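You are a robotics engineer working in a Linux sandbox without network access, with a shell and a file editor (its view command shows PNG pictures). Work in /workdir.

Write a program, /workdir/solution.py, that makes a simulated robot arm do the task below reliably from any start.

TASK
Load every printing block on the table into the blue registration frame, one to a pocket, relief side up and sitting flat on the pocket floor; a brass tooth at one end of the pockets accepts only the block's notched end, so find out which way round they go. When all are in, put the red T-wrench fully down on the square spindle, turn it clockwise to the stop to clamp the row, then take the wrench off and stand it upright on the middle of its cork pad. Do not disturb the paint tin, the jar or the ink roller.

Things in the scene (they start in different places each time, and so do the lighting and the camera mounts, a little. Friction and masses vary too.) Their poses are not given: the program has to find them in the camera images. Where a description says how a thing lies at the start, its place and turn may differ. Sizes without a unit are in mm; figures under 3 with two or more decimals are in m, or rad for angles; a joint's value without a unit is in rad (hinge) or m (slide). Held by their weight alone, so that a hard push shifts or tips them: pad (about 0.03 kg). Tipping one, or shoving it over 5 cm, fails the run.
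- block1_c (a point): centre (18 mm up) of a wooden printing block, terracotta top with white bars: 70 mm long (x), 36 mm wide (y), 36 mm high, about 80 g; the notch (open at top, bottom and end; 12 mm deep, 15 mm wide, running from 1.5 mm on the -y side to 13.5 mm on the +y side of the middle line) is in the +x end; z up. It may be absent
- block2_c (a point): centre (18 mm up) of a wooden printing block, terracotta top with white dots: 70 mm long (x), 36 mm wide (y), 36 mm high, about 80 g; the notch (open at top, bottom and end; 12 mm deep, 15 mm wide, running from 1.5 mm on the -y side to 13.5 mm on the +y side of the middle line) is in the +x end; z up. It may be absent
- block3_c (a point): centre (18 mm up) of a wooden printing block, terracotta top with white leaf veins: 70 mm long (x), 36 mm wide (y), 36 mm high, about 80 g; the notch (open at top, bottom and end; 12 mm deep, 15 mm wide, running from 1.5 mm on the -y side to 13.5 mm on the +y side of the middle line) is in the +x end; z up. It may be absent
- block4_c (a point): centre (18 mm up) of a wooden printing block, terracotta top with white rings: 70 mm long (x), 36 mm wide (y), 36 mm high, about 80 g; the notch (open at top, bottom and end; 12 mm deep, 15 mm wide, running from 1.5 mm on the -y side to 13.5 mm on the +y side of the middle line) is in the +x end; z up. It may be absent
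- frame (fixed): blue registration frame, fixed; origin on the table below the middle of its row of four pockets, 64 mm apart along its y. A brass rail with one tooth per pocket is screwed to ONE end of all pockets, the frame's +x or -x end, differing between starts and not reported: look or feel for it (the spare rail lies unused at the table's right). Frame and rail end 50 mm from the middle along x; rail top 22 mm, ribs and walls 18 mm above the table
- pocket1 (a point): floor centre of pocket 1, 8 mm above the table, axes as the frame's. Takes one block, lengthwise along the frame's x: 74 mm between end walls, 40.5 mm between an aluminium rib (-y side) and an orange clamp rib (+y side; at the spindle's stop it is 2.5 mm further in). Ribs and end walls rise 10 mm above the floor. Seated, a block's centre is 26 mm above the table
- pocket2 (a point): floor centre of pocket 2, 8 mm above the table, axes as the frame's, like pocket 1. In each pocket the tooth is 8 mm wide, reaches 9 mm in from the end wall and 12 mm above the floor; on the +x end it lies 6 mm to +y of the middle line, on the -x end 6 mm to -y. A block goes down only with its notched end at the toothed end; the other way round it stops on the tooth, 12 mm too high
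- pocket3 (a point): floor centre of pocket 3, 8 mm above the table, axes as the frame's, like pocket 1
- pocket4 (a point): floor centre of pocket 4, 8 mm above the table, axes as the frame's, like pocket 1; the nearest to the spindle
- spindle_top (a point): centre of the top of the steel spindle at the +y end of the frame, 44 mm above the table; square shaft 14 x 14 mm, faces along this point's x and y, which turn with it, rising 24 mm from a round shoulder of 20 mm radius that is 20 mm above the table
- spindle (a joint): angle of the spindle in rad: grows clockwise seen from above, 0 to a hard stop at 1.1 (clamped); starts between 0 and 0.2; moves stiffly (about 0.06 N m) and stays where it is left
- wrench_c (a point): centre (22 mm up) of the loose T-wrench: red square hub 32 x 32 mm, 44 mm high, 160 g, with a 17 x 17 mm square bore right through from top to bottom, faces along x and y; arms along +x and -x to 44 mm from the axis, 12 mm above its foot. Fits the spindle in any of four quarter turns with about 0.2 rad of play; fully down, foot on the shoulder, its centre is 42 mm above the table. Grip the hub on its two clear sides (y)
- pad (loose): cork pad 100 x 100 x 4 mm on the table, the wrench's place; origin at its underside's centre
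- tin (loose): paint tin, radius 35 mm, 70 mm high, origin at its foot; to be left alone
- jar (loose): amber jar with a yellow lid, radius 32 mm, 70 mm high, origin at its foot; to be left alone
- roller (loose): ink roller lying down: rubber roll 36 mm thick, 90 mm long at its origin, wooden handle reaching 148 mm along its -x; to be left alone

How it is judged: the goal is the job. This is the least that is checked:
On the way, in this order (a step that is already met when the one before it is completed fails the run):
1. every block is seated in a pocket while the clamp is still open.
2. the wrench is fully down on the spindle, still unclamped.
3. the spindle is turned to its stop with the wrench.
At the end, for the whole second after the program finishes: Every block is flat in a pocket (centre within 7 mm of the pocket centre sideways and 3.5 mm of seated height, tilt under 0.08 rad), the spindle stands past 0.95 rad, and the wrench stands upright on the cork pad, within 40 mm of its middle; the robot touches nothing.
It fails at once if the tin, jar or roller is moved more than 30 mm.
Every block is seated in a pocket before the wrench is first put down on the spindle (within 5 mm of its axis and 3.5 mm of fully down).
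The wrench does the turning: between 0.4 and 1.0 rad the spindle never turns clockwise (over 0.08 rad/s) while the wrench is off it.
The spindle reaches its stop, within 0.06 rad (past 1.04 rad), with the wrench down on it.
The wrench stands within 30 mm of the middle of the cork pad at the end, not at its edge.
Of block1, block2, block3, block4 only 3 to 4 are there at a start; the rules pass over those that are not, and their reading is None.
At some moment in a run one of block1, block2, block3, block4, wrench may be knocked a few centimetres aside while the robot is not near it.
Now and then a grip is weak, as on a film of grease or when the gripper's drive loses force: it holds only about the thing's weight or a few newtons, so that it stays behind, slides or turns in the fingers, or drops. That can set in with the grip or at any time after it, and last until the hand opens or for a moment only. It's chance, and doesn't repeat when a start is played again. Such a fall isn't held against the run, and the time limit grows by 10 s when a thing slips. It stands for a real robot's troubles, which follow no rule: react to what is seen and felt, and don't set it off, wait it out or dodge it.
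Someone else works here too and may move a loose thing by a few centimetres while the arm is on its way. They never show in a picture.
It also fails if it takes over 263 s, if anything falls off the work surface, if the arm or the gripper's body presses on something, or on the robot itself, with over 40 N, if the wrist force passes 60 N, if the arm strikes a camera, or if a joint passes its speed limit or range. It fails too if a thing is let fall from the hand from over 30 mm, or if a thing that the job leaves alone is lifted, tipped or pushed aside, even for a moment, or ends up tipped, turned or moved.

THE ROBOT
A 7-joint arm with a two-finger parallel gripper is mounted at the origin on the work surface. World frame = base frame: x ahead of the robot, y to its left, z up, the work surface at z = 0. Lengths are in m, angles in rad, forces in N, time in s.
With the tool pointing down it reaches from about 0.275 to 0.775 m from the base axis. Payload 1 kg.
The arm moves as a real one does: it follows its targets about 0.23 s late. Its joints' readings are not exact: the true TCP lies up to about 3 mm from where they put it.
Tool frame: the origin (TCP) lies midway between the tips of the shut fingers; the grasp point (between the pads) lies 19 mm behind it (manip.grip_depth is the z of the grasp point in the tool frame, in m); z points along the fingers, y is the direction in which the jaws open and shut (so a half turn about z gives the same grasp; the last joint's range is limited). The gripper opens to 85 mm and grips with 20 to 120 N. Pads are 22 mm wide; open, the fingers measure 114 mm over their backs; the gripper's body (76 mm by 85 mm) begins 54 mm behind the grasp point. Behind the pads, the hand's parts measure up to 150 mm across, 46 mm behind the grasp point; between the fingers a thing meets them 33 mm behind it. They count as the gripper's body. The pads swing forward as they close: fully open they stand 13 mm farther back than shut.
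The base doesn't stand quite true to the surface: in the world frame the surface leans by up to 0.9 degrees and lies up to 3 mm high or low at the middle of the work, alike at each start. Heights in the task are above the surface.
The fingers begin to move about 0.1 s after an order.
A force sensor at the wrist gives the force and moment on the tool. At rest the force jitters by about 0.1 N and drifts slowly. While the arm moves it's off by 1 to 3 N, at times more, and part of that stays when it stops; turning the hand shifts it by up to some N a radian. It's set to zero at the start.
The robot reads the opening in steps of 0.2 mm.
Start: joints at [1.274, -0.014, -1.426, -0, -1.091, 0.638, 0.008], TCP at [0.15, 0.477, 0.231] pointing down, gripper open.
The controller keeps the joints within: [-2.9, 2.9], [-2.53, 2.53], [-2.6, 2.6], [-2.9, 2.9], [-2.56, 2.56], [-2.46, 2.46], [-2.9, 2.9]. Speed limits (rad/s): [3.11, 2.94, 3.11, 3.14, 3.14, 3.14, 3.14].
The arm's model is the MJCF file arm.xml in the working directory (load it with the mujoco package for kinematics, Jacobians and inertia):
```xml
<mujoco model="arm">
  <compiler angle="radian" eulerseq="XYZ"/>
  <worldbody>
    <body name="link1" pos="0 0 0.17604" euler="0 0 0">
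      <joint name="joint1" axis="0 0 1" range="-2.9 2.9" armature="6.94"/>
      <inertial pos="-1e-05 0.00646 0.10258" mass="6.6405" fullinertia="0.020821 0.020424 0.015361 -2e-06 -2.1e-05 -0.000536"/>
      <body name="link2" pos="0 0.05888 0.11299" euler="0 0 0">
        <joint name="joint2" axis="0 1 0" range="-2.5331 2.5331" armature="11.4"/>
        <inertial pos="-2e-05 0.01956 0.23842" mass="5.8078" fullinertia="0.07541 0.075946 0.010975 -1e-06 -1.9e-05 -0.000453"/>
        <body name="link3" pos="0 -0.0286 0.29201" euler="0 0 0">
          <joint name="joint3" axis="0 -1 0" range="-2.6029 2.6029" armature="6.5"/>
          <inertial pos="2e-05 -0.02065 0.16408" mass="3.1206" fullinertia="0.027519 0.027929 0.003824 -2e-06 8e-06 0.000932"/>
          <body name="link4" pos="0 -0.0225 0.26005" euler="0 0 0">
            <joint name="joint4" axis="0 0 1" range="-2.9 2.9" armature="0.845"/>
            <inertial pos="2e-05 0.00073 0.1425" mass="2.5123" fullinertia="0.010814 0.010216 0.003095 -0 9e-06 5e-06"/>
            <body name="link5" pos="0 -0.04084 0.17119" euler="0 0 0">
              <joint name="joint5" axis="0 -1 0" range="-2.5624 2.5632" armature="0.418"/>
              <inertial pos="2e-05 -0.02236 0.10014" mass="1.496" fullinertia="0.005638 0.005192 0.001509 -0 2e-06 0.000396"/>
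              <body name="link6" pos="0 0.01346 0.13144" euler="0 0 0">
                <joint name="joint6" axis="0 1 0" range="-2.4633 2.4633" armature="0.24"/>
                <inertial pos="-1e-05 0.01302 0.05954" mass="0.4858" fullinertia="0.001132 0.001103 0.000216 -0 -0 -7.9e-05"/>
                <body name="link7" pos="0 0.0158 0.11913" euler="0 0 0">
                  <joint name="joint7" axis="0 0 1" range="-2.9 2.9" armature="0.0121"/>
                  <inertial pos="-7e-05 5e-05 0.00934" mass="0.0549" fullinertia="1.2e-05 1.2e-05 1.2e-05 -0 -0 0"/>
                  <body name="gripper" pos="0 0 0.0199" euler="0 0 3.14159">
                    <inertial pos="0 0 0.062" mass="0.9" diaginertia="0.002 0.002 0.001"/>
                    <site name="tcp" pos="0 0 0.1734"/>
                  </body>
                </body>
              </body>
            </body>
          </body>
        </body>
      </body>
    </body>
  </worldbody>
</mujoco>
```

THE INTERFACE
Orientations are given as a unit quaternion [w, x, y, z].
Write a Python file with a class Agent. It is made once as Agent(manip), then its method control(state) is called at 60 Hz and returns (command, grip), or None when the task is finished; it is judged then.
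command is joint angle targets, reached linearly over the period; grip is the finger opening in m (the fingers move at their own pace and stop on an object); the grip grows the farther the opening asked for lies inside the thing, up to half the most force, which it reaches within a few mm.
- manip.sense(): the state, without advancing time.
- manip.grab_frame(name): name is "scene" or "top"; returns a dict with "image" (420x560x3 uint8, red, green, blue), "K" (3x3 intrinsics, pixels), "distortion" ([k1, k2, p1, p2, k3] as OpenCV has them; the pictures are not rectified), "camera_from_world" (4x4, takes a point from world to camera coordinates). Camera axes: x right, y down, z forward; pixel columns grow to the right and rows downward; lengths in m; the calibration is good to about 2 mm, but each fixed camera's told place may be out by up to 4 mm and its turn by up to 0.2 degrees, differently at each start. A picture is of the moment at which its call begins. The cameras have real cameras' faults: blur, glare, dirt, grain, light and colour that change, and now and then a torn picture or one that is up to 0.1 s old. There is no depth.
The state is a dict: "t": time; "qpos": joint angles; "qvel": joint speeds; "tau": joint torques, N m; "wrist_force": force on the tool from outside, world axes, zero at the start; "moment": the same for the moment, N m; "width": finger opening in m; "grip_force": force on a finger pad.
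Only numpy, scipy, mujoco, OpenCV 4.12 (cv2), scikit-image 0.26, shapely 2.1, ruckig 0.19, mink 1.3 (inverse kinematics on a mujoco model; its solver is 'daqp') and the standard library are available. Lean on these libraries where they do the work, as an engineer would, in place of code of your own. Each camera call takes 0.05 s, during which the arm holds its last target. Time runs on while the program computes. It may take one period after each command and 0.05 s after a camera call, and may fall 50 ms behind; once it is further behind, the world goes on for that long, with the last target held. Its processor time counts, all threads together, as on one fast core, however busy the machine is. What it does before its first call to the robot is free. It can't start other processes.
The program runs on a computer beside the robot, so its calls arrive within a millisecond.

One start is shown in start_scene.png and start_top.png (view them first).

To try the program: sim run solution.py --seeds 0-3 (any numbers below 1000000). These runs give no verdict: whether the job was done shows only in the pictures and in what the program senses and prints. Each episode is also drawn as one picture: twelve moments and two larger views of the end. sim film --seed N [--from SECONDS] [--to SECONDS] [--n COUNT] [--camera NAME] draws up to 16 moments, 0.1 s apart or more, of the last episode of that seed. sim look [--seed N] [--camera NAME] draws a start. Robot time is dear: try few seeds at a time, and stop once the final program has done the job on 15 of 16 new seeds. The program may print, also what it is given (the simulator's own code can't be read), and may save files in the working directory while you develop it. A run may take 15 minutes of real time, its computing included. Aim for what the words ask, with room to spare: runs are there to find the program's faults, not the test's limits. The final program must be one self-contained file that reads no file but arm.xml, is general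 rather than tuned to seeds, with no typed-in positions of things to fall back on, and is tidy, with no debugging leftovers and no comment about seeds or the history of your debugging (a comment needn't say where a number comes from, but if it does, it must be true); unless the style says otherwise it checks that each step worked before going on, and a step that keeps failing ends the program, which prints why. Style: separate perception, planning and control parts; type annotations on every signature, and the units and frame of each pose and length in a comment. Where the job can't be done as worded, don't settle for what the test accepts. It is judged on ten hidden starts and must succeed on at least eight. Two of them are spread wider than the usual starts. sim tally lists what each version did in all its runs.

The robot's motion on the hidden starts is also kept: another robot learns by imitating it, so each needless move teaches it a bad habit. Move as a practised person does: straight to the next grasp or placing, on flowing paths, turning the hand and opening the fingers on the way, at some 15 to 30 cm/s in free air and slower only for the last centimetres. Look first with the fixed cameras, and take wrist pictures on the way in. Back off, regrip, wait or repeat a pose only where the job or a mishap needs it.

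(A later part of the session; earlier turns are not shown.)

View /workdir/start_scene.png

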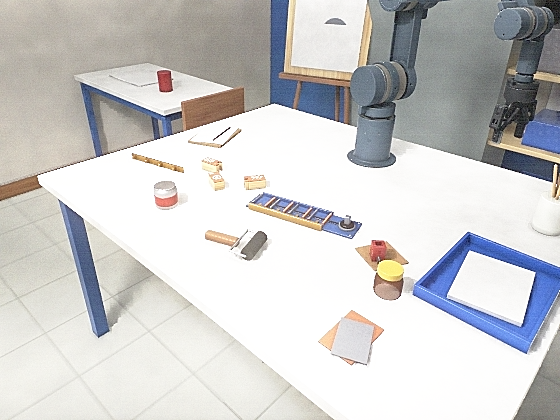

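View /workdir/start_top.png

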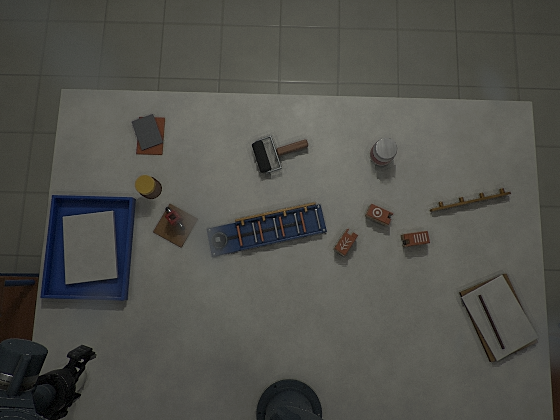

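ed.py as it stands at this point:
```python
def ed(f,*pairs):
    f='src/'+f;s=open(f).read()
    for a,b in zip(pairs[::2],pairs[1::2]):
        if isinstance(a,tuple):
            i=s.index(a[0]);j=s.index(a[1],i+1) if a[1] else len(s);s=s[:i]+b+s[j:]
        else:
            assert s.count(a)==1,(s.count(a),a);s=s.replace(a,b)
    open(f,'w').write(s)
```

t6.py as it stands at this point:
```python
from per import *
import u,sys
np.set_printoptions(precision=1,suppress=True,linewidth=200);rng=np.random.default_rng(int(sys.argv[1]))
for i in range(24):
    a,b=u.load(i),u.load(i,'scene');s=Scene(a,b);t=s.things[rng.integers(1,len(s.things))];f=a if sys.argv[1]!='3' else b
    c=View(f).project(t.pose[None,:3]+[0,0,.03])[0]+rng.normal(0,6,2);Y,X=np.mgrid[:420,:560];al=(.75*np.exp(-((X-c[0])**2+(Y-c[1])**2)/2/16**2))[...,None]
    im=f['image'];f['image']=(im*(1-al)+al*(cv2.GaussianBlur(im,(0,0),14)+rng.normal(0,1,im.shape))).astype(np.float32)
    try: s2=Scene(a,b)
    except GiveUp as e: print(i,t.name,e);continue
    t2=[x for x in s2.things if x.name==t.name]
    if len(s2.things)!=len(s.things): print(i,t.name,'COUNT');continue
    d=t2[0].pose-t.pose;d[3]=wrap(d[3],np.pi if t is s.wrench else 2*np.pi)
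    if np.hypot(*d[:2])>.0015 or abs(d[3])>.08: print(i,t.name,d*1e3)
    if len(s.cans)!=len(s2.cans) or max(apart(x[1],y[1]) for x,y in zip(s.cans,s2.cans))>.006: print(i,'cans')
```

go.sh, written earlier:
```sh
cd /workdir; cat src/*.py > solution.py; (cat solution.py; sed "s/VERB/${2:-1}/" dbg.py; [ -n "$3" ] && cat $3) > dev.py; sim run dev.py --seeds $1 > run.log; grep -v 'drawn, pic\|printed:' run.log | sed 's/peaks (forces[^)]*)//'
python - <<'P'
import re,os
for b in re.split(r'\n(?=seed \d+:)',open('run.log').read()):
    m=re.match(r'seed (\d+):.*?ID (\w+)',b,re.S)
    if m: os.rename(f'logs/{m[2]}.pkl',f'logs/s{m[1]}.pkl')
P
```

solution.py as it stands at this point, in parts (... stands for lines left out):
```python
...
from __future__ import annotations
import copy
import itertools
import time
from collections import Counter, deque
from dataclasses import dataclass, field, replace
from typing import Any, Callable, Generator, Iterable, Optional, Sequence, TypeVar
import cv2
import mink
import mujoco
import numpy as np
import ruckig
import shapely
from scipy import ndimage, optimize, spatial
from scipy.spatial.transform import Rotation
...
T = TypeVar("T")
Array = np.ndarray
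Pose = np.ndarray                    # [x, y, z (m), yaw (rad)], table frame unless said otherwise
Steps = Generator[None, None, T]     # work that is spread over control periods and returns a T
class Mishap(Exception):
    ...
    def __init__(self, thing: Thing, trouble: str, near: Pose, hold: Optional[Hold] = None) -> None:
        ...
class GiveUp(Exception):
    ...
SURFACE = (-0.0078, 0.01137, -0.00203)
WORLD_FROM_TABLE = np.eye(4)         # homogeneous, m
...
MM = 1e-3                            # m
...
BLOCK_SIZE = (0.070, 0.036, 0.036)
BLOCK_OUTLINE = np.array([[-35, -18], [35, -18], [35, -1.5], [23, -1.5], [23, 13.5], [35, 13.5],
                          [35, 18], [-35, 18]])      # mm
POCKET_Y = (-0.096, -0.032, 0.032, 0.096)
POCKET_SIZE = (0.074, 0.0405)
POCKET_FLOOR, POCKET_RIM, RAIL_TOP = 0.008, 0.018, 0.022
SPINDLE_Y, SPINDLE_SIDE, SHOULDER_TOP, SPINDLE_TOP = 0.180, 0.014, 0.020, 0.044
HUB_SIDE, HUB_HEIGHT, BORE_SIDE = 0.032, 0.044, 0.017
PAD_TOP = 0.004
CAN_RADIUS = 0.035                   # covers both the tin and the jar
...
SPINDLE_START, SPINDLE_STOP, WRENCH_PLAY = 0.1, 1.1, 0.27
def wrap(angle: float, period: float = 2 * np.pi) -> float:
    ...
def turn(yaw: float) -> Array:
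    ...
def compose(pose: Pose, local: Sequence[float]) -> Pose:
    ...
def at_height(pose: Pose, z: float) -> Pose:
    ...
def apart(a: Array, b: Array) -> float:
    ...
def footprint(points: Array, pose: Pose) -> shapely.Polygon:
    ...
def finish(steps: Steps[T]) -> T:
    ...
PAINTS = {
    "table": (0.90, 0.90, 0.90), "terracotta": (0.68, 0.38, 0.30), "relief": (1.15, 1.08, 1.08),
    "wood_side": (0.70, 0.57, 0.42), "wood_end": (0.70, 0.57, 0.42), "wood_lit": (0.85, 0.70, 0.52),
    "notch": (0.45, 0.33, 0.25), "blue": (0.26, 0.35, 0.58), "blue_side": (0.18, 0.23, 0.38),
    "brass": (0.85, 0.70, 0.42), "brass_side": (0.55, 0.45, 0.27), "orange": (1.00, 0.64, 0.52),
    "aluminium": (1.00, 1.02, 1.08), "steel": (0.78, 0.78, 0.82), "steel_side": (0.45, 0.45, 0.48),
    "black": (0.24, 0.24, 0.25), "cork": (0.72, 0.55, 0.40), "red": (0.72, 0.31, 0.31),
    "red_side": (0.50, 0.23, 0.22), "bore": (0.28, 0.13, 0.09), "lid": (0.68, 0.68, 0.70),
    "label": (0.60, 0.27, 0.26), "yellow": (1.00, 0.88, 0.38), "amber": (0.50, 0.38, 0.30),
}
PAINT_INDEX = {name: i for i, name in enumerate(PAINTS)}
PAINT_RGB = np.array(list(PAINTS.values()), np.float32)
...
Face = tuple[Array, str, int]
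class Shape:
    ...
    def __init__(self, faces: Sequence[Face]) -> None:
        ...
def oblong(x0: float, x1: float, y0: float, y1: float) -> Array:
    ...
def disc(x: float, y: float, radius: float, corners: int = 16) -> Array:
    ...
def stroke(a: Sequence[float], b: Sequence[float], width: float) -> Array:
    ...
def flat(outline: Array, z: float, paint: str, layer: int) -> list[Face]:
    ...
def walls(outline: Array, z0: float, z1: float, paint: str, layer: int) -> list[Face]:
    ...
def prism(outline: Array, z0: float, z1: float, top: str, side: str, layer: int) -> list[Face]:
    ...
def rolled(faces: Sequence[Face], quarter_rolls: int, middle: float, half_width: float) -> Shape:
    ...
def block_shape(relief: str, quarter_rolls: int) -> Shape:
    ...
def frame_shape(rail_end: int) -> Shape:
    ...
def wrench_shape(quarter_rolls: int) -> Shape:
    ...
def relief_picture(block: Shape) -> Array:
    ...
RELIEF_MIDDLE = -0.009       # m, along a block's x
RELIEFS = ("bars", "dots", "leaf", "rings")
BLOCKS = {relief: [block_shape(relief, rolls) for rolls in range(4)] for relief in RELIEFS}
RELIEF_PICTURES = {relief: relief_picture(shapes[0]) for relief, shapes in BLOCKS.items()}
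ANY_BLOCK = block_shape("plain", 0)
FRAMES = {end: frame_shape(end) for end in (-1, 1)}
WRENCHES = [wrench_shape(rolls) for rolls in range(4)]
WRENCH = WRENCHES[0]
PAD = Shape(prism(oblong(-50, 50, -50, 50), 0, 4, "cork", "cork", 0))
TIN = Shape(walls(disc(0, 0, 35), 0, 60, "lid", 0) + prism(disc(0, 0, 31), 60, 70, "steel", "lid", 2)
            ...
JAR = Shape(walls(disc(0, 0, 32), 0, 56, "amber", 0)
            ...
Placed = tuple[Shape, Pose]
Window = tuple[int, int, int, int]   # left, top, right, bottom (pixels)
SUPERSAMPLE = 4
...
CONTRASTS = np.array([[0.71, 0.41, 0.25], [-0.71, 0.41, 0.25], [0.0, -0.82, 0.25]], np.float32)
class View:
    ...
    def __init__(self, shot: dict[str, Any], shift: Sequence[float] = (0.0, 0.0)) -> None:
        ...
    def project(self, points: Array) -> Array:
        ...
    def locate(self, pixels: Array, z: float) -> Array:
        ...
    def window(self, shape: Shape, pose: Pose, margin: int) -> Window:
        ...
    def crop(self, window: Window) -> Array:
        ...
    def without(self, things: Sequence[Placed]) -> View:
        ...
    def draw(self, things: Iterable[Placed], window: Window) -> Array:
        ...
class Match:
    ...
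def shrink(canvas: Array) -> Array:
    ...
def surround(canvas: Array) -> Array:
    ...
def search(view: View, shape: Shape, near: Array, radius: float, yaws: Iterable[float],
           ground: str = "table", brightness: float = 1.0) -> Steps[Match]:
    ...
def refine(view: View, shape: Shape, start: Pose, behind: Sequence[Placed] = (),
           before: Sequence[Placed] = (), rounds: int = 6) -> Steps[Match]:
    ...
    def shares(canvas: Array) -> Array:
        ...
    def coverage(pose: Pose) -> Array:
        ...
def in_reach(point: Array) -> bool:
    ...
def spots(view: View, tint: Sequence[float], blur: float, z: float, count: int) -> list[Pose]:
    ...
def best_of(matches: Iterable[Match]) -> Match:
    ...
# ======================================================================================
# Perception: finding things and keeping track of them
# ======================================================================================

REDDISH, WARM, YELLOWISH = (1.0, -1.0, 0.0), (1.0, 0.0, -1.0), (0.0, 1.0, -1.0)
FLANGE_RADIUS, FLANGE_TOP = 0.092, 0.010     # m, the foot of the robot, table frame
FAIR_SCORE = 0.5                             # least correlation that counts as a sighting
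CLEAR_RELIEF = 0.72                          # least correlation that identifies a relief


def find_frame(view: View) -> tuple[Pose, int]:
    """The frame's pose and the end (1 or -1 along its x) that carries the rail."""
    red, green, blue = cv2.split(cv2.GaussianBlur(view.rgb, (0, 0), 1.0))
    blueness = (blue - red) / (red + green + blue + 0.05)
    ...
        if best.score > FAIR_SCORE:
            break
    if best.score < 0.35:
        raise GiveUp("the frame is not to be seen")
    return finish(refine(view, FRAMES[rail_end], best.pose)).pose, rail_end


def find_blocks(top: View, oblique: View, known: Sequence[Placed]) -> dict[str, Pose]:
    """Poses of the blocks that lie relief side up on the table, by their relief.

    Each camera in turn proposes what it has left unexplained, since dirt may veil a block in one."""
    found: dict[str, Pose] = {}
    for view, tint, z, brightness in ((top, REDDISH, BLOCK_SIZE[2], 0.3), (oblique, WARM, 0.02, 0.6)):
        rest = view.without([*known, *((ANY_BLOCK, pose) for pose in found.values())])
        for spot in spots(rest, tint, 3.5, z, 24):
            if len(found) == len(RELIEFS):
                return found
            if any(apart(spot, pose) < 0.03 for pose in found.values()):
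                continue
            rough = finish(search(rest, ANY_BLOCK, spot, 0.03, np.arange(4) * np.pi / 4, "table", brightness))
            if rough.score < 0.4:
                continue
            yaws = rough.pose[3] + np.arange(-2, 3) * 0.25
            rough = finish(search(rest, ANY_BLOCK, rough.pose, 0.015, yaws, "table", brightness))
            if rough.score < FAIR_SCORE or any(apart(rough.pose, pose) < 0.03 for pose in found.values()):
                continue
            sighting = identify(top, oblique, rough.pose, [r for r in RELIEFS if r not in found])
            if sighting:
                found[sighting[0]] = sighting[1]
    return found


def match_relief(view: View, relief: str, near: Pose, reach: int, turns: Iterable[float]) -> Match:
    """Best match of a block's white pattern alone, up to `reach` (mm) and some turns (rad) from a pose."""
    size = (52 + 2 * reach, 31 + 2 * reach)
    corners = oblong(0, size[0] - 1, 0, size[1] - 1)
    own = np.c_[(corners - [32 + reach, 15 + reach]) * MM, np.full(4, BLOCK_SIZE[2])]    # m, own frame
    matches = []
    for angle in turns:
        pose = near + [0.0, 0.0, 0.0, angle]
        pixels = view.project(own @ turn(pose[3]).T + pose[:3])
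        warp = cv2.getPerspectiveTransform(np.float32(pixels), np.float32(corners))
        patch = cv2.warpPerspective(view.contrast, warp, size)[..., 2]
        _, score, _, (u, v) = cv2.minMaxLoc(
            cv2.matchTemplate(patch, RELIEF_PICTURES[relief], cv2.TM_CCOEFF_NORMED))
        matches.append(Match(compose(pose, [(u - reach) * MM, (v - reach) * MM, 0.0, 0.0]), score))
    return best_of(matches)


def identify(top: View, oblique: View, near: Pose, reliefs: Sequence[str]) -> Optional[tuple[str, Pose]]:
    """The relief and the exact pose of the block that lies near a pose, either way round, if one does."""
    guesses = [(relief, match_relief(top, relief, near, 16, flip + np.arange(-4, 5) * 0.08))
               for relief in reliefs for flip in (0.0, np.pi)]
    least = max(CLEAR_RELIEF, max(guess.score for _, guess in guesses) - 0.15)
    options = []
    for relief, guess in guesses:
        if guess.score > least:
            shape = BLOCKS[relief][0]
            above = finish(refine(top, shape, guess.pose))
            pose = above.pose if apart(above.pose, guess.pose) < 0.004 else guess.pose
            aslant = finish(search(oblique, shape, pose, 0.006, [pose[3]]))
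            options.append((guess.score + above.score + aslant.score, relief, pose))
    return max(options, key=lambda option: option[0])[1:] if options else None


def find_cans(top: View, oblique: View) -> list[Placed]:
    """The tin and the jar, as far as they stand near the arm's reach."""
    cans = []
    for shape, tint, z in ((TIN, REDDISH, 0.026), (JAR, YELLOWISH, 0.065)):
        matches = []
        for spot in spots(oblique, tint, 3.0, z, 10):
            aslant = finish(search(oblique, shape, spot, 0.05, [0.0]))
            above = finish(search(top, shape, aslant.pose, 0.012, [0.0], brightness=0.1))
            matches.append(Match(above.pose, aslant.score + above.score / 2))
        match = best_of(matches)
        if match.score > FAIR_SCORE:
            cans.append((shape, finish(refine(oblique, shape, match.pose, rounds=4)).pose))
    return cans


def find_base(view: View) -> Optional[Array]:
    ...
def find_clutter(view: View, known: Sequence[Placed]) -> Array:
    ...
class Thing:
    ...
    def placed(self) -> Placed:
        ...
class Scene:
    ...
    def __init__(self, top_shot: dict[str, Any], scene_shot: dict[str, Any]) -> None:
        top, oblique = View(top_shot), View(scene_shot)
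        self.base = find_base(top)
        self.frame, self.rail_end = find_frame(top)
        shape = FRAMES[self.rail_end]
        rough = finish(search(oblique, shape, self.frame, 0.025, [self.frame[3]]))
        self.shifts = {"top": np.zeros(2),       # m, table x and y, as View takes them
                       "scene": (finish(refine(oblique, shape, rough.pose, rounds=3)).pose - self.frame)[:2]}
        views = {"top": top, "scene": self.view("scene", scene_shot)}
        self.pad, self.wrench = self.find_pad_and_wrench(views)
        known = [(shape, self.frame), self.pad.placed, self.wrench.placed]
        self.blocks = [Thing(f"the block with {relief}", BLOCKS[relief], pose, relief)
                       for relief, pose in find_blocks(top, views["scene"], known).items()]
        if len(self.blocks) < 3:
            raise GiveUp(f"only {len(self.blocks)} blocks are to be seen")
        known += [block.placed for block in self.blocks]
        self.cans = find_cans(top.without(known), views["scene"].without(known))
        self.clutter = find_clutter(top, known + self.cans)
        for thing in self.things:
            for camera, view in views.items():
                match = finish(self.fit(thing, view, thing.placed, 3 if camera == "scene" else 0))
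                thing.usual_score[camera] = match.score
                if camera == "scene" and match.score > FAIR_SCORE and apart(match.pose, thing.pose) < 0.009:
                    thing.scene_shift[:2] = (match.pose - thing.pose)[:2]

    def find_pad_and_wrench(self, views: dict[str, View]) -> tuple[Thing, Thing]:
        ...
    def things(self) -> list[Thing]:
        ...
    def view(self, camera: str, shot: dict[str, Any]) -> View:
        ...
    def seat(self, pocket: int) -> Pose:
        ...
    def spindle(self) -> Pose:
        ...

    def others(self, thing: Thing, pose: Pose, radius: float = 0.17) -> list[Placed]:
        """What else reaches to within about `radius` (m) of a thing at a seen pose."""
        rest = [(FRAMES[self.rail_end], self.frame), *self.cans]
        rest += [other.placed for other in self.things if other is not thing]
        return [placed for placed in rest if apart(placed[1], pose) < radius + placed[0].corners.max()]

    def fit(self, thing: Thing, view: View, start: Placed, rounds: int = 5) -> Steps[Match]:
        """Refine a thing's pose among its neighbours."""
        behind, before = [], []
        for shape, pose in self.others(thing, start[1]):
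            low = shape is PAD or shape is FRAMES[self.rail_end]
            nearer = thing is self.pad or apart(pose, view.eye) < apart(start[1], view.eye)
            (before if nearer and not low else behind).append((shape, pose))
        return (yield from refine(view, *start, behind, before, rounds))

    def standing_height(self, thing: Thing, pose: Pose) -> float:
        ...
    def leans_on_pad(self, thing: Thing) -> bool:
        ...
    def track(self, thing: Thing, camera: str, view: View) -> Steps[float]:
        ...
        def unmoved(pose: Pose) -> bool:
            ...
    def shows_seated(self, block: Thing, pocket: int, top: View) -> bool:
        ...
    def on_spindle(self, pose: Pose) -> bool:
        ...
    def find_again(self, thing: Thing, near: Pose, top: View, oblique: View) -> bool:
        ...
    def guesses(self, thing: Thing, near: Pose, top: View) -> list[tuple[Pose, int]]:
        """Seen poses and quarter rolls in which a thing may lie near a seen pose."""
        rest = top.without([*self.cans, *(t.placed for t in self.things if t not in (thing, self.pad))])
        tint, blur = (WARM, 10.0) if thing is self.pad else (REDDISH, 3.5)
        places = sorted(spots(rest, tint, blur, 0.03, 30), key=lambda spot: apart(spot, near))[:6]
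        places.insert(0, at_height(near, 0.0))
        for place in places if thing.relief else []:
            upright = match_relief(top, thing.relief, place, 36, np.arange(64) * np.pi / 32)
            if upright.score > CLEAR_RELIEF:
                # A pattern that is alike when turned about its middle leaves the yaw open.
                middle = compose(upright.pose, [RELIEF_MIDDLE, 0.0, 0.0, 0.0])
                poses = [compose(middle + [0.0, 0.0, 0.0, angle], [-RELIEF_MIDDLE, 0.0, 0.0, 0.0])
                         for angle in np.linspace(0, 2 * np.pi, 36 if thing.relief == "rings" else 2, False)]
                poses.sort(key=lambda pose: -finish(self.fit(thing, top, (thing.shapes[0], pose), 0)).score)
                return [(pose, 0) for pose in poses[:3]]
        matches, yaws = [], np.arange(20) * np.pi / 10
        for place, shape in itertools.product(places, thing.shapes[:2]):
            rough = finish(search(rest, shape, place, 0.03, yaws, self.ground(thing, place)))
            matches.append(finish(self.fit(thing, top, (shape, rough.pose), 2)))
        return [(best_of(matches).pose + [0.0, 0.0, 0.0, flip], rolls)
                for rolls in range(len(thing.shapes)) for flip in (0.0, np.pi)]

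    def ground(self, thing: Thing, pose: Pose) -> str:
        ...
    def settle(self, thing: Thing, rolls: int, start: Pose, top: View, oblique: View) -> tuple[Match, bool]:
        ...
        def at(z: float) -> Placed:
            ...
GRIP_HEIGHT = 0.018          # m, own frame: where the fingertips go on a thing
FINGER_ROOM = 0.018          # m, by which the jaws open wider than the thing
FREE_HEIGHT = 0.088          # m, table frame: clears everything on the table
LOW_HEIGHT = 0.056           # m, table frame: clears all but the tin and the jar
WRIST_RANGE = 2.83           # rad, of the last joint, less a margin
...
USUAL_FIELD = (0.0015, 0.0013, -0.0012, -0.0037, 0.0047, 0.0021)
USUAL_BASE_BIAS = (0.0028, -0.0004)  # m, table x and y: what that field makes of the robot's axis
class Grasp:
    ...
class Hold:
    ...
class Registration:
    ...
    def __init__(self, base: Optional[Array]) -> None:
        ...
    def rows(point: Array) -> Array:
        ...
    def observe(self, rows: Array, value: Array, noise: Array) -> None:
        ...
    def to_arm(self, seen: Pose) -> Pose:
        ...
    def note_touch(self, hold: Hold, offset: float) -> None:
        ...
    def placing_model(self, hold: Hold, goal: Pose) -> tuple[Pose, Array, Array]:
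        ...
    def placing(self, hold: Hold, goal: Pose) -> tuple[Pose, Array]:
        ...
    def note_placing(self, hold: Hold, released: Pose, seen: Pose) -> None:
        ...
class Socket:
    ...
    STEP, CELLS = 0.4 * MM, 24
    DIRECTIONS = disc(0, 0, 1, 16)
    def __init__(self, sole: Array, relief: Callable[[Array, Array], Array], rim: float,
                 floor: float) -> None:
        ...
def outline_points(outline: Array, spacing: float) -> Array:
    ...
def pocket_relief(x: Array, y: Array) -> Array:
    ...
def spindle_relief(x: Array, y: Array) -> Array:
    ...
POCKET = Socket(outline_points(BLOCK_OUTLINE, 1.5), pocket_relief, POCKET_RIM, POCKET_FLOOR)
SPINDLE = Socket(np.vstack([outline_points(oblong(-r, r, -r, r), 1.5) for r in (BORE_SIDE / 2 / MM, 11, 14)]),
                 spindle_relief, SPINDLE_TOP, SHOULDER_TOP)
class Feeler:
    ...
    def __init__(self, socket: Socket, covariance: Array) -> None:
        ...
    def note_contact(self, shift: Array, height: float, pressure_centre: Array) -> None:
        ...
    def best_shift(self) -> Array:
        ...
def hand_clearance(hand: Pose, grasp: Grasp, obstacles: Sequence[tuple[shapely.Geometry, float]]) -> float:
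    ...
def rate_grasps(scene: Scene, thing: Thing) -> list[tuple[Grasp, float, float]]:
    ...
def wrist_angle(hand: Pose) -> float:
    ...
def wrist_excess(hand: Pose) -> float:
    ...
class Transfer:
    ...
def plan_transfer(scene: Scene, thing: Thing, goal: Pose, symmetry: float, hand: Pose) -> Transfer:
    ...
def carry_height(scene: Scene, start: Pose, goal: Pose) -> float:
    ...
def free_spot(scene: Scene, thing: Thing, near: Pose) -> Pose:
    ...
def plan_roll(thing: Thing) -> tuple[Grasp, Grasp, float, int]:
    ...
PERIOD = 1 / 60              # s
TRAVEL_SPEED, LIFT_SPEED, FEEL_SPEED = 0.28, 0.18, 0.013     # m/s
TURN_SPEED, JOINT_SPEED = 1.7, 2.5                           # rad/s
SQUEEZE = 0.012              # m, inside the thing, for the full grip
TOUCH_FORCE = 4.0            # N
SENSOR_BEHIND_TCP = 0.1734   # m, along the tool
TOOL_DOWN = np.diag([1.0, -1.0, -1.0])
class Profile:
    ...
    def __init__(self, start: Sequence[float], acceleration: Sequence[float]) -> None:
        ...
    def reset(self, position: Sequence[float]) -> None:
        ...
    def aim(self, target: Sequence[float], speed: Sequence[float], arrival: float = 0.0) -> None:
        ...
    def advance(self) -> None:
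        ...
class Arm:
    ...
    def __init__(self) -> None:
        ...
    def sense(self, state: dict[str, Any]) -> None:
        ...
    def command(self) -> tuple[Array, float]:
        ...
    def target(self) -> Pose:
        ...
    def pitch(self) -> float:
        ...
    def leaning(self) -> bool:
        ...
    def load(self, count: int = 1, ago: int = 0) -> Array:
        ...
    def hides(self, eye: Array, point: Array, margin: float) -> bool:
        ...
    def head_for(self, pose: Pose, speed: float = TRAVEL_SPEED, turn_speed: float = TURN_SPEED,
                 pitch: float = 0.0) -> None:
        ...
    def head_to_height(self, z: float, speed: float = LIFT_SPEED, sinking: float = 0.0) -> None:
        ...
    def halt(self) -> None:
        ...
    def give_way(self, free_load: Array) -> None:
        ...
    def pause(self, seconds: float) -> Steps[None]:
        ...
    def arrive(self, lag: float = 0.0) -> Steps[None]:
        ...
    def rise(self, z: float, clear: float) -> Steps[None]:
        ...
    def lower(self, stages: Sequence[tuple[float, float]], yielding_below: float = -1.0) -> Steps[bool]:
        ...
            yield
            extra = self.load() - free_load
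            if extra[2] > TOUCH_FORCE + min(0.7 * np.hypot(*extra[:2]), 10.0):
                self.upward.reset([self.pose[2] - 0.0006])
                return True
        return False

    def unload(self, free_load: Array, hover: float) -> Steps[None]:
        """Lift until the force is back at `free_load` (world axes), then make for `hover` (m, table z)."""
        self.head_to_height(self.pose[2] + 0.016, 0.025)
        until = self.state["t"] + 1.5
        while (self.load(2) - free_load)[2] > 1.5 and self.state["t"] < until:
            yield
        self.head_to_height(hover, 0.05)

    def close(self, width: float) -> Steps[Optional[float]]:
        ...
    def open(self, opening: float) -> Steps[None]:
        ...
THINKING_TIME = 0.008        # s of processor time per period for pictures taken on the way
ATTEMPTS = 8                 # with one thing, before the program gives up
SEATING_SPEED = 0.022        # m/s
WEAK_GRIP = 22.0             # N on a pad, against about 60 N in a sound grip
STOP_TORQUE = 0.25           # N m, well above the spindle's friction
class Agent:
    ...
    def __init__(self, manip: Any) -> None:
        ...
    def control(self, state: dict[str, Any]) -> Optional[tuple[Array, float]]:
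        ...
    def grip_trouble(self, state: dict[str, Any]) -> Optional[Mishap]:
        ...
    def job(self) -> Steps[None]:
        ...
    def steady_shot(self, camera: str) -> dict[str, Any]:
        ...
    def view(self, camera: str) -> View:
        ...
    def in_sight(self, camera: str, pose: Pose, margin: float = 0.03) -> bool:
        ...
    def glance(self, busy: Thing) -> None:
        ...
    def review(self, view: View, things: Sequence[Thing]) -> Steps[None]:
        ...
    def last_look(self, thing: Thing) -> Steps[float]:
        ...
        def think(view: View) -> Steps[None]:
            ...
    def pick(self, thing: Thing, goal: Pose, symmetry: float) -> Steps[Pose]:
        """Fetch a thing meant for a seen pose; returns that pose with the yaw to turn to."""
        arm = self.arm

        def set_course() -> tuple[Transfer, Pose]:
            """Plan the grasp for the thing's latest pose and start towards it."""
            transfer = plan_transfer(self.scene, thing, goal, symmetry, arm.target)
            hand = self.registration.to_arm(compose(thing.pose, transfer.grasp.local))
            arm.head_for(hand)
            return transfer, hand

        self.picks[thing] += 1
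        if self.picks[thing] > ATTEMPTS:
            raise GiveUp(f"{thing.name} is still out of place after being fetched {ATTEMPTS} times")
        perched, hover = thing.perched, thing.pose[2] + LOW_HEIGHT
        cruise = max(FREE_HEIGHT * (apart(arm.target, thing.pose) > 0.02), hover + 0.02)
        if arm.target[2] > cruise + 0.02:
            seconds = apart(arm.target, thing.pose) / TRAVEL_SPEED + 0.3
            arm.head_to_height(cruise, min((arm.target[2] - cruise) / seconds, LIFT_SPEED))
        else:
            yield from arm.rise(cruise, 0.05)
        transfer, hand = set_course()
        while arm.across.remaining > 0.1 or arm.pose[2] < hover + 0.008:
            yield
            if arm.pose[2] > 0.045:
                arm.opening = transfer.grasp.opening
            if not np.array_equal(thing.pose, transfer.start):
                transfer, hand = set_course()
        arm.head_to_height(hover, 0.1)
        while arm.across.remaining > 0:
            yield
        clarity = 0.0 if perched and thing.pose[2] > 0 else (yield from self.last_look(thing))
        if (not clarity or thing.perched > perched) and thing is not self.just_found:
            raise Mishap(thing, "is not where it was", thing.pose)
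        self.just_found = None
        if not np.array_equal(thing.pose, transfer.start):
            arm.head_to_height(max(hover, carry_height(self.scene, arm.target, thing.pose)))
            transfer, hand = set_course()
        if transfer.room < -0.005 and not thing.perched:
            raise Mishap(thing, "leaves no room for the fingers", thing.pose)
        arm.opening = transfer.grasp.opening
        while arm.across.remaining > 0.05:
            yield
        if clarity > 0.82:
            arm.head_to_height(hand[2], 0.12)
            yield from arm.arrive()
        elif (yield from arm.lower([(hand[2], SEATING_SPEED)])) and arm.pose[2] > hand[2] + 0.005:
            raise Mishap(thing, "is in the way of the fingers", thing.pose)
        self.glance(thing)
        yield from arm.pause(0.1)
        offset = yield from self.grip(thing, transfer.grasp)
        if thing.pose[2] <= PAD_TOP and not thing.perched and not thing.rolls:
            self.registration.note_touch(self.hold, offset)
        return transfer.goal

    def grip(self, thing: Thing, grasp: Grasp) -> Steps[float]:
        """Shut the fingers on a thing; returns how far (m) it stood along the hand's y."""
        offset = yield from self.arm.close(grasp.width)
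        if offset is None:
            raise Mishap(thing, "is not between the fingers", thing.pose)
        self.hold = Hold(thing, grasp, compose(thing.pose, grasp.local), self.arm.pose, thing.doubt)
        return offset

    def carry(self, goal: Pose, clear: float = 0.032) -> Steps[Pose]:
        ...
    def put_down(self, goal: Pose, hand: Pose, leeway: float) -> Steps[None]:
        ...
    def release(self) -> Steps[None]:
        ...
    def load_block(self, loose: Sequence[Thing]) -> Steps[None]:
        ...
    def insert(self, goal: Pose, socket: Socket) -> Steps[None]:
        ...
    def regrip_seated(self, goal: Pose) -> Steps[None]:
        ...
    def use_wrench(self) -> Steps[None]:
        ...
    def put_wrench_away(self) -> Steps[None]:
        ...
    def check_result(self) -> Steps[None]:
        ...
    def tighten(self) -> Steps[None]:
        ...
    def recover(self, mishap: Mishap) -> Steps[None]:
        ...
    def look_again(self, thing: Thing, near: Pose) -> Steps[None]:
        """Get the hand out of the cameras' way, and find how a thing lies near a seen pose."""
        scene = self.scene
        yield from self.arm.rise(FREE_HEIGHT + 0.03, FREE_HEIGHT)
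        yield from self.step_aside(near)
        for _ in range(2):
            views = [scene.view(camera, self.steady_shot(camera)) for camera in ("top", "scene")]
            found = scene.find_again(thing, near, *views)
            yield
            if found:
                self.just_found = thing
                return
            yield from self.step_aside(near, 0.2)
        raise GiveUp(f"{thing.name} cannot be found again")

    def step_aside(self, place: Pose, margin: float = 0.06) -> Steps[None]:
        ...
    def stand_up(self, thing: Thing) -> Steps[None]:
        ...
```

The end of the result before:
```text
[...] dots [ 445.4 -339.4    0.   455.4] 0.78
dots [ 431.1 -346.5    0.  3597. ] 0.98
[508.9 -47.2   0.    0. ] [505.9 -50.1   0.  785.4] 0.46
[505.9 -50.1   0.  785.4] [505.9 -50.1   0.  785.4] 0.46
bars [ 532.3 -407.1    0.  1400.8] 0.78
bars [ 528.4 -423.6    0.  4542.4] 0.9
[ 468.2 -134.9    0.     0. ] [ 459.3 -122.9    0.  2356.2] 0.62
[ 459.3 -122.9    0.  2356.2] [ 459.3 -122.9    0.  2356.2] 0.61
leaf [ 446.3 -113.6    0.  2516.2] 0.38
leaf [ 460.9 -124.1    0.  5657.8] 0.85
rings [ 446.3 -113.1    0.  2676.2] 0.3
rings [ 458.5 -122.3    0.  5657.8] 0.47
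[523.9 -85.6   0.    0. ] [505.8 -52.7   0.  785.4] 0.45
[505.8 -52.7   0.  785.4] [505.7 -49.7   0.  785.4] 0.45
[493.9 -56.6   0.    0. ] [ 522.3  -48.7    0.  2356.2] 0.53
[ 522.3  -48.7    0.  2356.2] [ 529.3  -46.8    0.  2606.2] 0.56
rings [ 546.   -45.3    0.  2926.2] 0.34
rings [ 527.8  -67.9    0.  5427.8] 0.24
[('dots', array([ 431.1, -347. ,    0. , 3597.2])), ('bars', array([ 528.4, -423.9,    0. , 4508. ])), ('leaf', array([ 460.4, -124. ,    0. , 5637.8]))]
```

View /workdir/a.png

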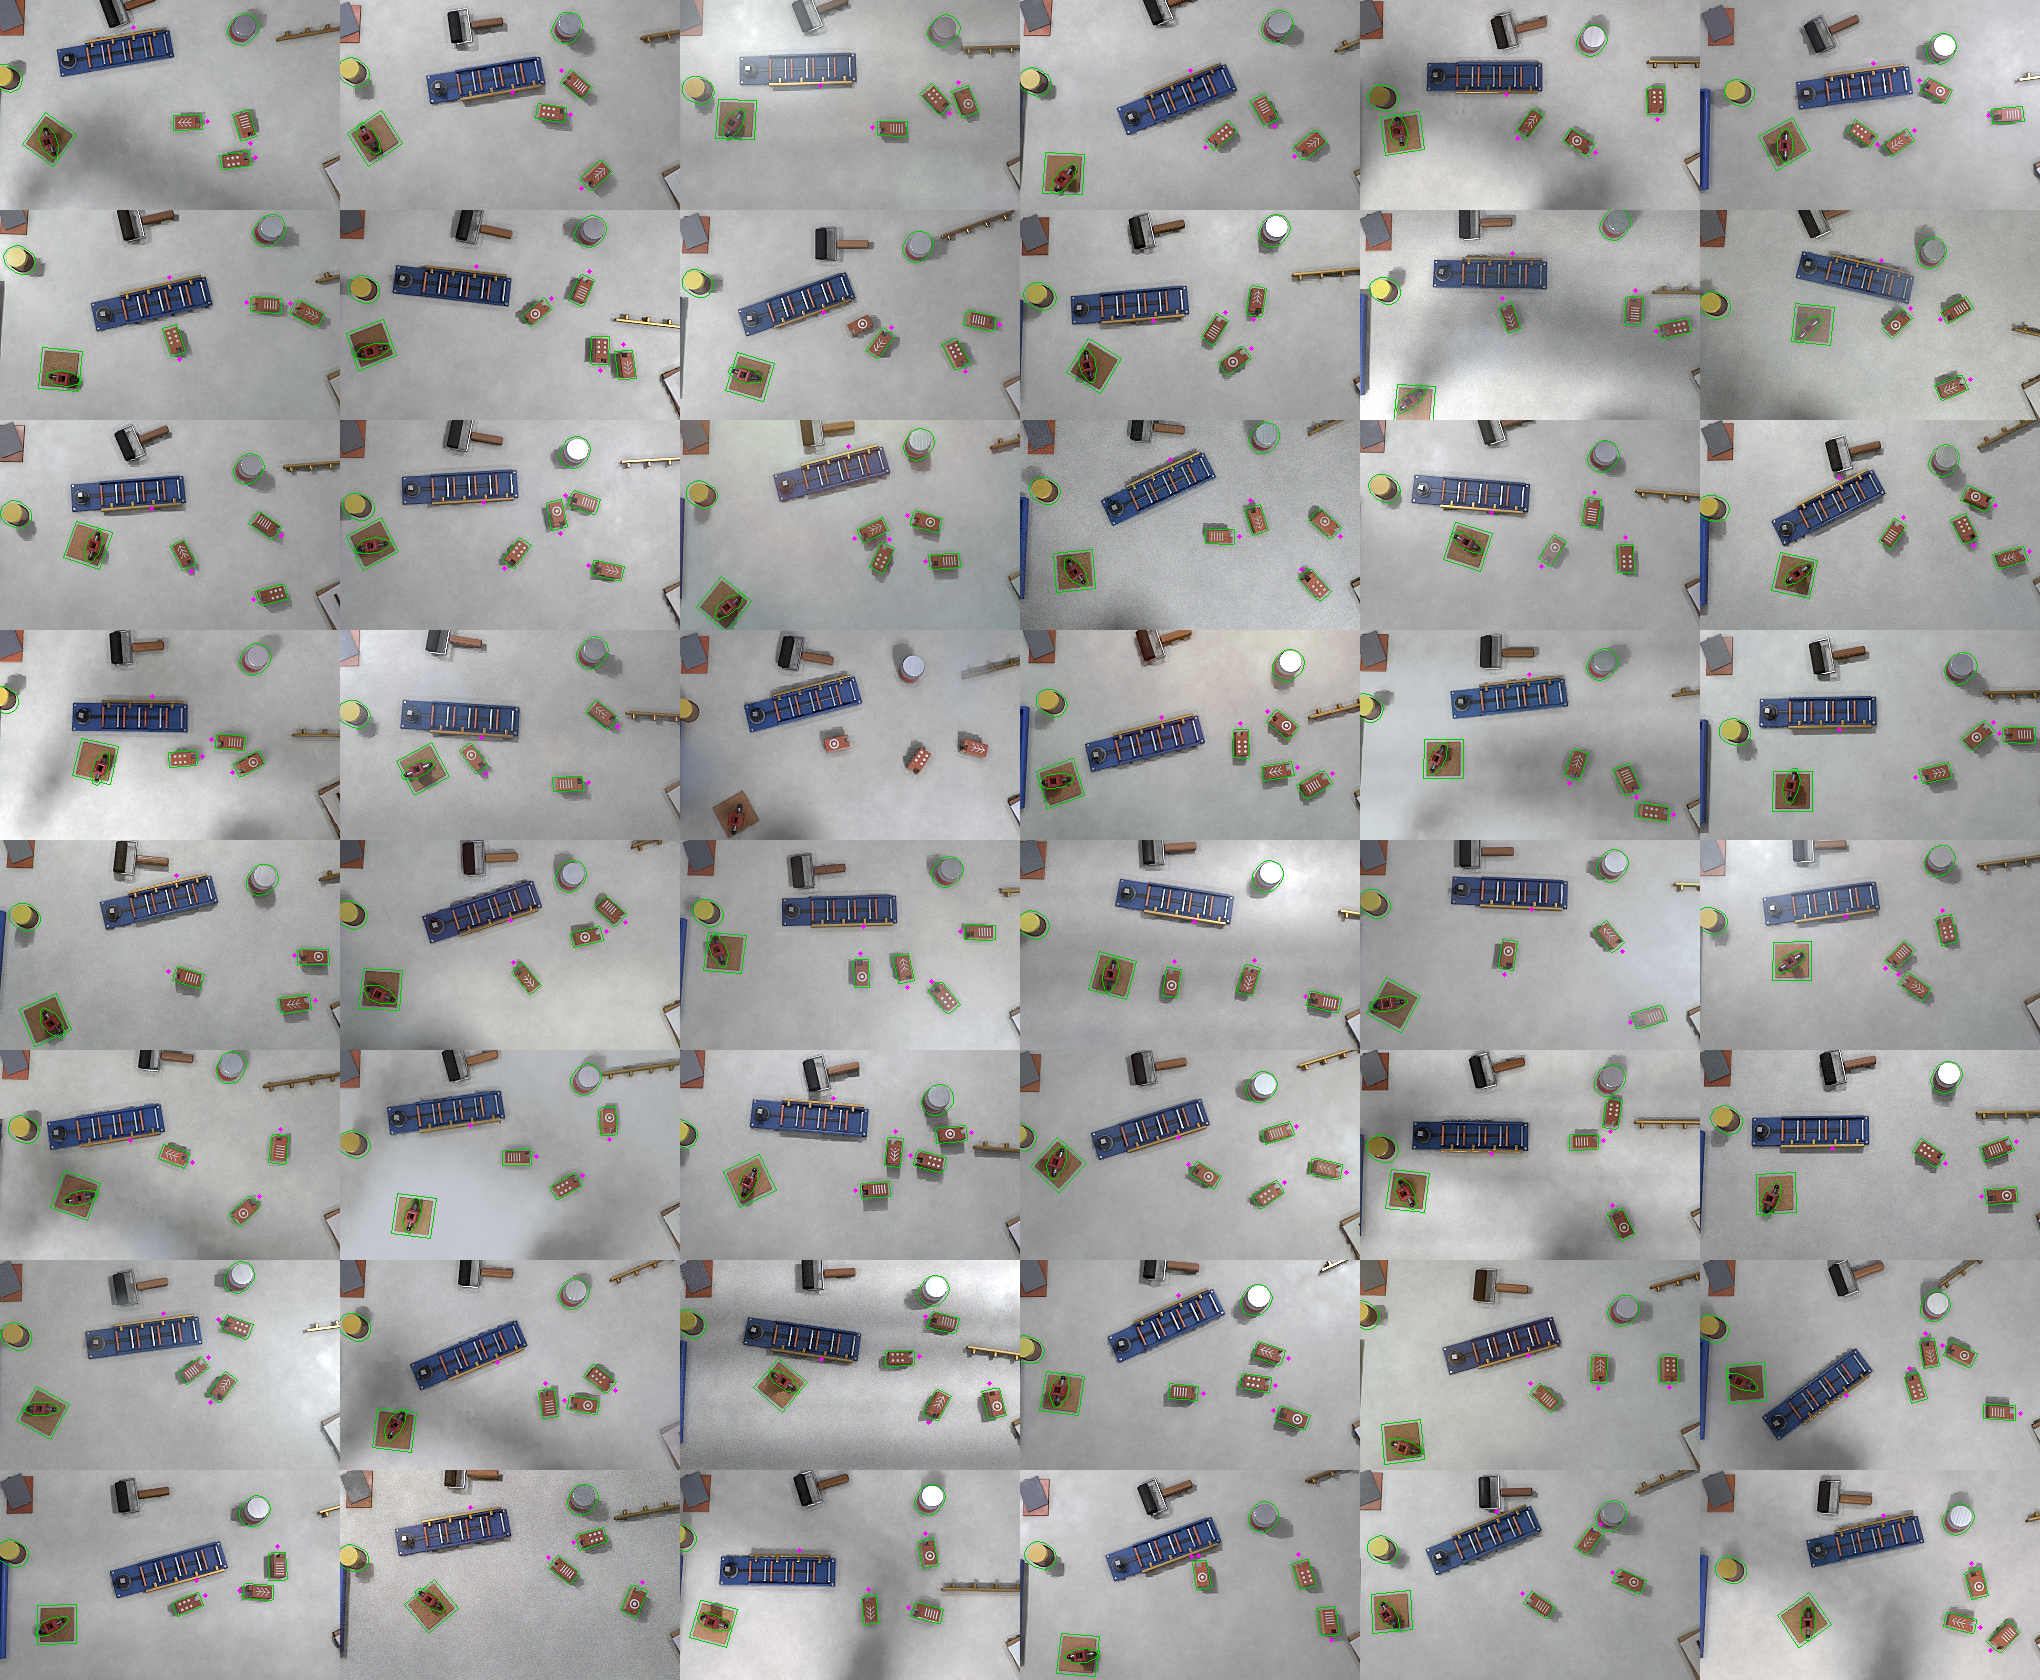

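```bash
cd /workdir; export OMP_NUM_THREADS=1; cp solution.py old.py; python - <<'E'
from ed import ed
ed('d_scene.py',('def find_blocks','def match_relief'),'',('def identify','def find_cans'),'''def find_reliefs(top: View, reliefs: Sequence[str]) -> dict[str, Match]:
    """Search the whole table for the blocks' white patterns, which show even through a dirty lens."""
    cell, side = 2 * MM, 29                          # m per pixel of the plan view; pixels per pattern
    y, x = np.mgrid[-0.66:0.6:cell, 0.14:0.84:cell]  # m, table frame
    coarse = np.stack([x[::10, ::10], y[::10, ::10], np.full_like(x[::10, ::10], BLOCK_SIZE[2])], axis=-1)
    pixels = np.float32(top.project(coarse.reshape(-1, 3))).reshape(*coarse.shape[:2], 2)
    pixels = cv2.warpAffine(pixels, 10 * np.eye(2, 3), x.shape[::-1], borderMode=cv2.BORDER_REPLICATE)
    plan = cv2.remap(top.contrast[..., 2] - 0.7, pixels, None, cv2.INTER_LINEAR)

    def turned(picture: Array, yaw: float) -> Array:
        """A relief picture at the plan's scale, turned by a yaw (rad) about the pattern's middle."""
        linear = turn(yaw)[:2, :2] * MM / cell
        offset = side // 2 - linear @ [32 + RELIEF_MIDDLE / MM, 15]
        return cv2.warpAffine(picture[:, :47], np.c_[linear, offset], (side, side))

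    peaks: dict[str, list[Match]] = {relief: [] for relief in reliefs}
    for yaw in np.arange(18) * np.pi / 18:
        mask = turned(np.ones((31, 52), np.float32), yaw)
        spread = cv2.filter2D(plan ** 2, -1, mask) - cv2.filter2D(plan, -1, mask) ** 2 / mask.sum()
        spread = np.sqrt(np.maximum(spread, 0) + mask.sum() * 0.01 ** 2)
        for relief in reliefs:
            for angle in (yaw, yaw + np.pi) if relief == "leaf" else (yaw,):
                pattern = turned(RELIEF_PICTURES[relief], angle)
                pattern -= mask * pattern.sum() / mask.sum()
                scores = cv2.filter2D(plan, -1, pattern / np.linalg.norm(pattern)) / spread
                _, score, _, (u, v) = cv2.minMaxLoc(scores)
                peaks[relief].append(Match(np.array([x[v, u], y[v, u], 0.0, angle]), score))
    found = {}
    for relief, middles in peaks.items():
        middles.sort(key=lambda middle: -middle.score)
        match = best_of(match_relief(top, relief, pose, 3, [-0.06, 0.0, 0.06])
                        for middle in middles[:4] for pose in turned_about(middle.pose, 2))
        if match.score > CLEAR_RELIEF:
            found[relief] = match
    return found


def turned_about(middle: Pose, count: int) -> list[Pose]:
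    """Poses of a block whose relief has its middle at a pose, in evenly spaced turns."""
    return [compose(middle + [0.0, 0.0, 0.0, angle], [-RELIEF_MIDDLE, 0.0, 0.0, 0.0])
            for angle in np.linspace(0, 2 * np.pi, count, endpoint=False)]


def lookalikes(relief: str, pose: Pose) -> list[Pose]:
    """The poses of a block that its relief alone may not tell from a given one."""
    return turned_about(compose(pose, [RELIEF_MIDDLE, 0.0, 0.0, 0.0]), 30 if relief == "rings" else 2)


def find_blocks(top: View, oblique: View) -> dict[str, Pose]:
    """Poses of the blocks that lie relief side up on the table, by their relief."""
    found: dict[str, Pose] = {}
    for relief, sighting in sorted(find_reliefs(top, RELIEFS).items(), key=lambda item: -item[1].score):
        shape = BLOCKS[relief][0]
        match = best_of(Match(pose, finish(refine(top, shape, pose, rounds=0)).score
                              + finish(search(oblique, shape, pose, 0.008, [pose[3]])).score)
                        for pose in lookalikes(relief, sighting.pose))
        if match.score > 1.4 * FAIR_SCORE and all(apart(match.pose, pose) > 0.03 for pose in found.values()):
            pose = finish(refine(top, shape, match.pose)).pose
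            found[relief] = pose if apart(pose, match.pose) < 0.004 else match.pose
    return found


''','find_blocks(top, views["scene"], known)','find_blocks(top, views["scene"])','        known = [(shape, self.frame), self.pad.placed, self.wrench.placed]\n','','known += [block.placed for block in self.blocks]','known = [(shape, self.frame)] + [thing.placed for thing in self.things]','CLEAR_RELIEF = 0.72','CLEAR_RELIEF = 0.66',
('        for place in places if thing.relief','        matches, yaws'),'','''may lie near a seen pose."""
''','''may lie, most likely near a seen pose."""
        upright = find_reliefs(top, [thing.relief]).get(thing.relief) if thing.relief else None
        if upright:
            poses = lookalikes(thing.relief, upright.pose)
            poses.sort(key=lambda pose: -finish(self.fit(thing, top, (thing.shapes[0], pose), 0)).score)
            return [(pose, 0) for pose in poses[:3]]
''')
ed('f_ctl.py','    def unload(','''    def reach_down(self, z: float) -> Steps[bool]:
        """Go down briskly to height z (m, table frame); False, backing off at once, if something is struck."""
        free_load = self.load(6)
        self.head_to_height(z, 0.11)
        while self.upward.remaining > 0 or self.pose[2] > z + 0.005:
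            yield
            if (self.load() - free_load)[2] > 2 * TOUCH_FORCE:
                self.upward.reset([self.pose[2] + 0.005])
                return False
        return True

    def unload(''')
ed('g_job.py',('        if clarity > 0.82:','        offset = yield'),'''        if clarity > 0.82:
            arrived = yield from arm.reach_down(hand[2])
        else:
            yield from arm.lower([(hand[2], SEATING_SPEED)])
            arrived = arm.pose[2] < hand[2] + 0.005
        if not arrived:
            raise Mishap(thing, "has something in the way of the fingers", thing.pose)
        self.glance(thing)
''','''        if not np.array_equal(thing.pose, transfer.start):
            arm.head_to_height(max(hover, carry_height(self.scene, arm.target, thing.pose)))
            transfer, hand = set_course()
''','''        changed = not np.array_equal(thing.pose, transfer.start)
        for other in self.scene.neighbours(thing):
            was = other.pose
            if not (yield from self.last_look(other)):
                clarity = 0.0
            changed |= other.pose is not was
        if changed:
            arm.head_to_height(max(hover, carry_height(self.scene, arm.target, thing.pose)))
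            transfer, hand = set_course()
''','''            if found:
                self.just_found = thing
''','''            if found:
                self.just_found = thing
                rest = [t for t in scene.things if t is not thing and self.in_sight("top", t.pose)]
                finish(self.review(views[0], rest))
''')
ed('d_scene.py','    def fit(self','''    def neighbours(self, thing: Thing) -> list[Thing]:
        """The loose blocks that a shove could bring into the way of the fingers at a thing."""
        return [block for block in self.blocks if block is not thing and block.pocket is None
                and not block.perched and apart(block.pose, thing.pose) < 0.125]

    def fit(self''')
E
cat src/*.py > solution.py; cat src/[abcd]_*.py > per.py; cat > t14.py <<'E'
import old,solution as n,u,sys,time,numpy as np
T=[]
for i in [*range(24),*range(2000,2048)][int(sys.argv[1])::4]:
    a,b=u.load(i),u.load(i,'scene')
    try: A={x.relief:x.pose for x in old.Scene(a,b).blocks}
    except old.GiveUp: A={}
    t=time.time();B={x.relief:x.pose for x in n.Scene(a,b).blocks};T.append(time.time()-t)
    if set(A)!=set(B): print(i,list(A),list(B))
    for k in set(A)&set(B):
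        if n.apart(A[k],B[k])>.0006 or abs(n.wrap(A[k][3]-B[k][3]))>.04: print(i,k,(A[k]-B[k]).round(4))
print(np.mean(T))
E
for k in 0 1 2 3; do python t14.py $k > o$k 2>&1 & done; wait; cat o?;  for k in 0 1 2 3; do python t6.py $k > o$k 2>&1 & done; wait; tail -n 30 o?; bash go.sh 2008,2013 0
```

```text
2008 ['dots', 'bars', 'leaf'] ['dots', 'rings', 'bars', 'leaf']
2020 [] ['rings', 'dots', 'leaf']
2.1193611489401922
2.251940925916036
2030 rings [0.0005 0.0004 0.     0.0651]
2.1835867828792996
2.216455592049493
==> o0 <==

==> o1 <==

==> o2 <==

==> o3 <==
seed 2008: ran (47.5 s, 1.88 s of it while the program computed)
  : {'wrist_N': 21.83, 'joint_speed': 0.65}; upsets: ['block1 knocked at 10.0 s']
    11.4  track the block with bars top 0.9952775075745847 [21.7 39.3  0.  -7.8]
    46.1  track the wrench scene 1.0013923316088307 [  0.2  -0.5   0.  -35.8]
    Done: the blocks are seated and clamped, and the wrench is on its pad.
    46.1 ID 0da788 reg [ 3.1  2.9 -0.8 -4.1  5.   2.6]
seed 2013: ran (51.5 s, 1.9 s of it while the program computed)
  : {'wrist_N': 20.17, 'joint_speed': 0.51}; upsets: ['block1 was moved 24 mm at 4.9 s', 'wrench knocked at 36.9 s']
    5.8  track the block with bars scene 1.0061181622807824 [-21.3  12.3   0.   -9. ]
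    17.9  track the block with bars top 0.97479539934998 [ 0.6  0.6  0.  13. ]
    Trying again: the block with leaf is loose in the fingers.
    29.4  MISHAP the block with leaf is loose in the fingers [  401.1  -318.3    22.6 -1772.5]
    29.8  track the block with leaf scene 1.0275750509475243 [   1.1    4.4    0.  -139.9]
    38.0  track the wrench scene 0.98459266801846 [-13.6 -89.2  -4.   -0.6]
    50.1  track the wrench scene 1.0455775158360068 [  1.1  -0.3   0.  -15.7]
    Done: the blocks are seated and clamped, and the wrench is on its pad.
    50.1 ID 04ec27 reg [ 2.3  3.6 -0.3 -3.5  5.1  2.5]
2 run
```

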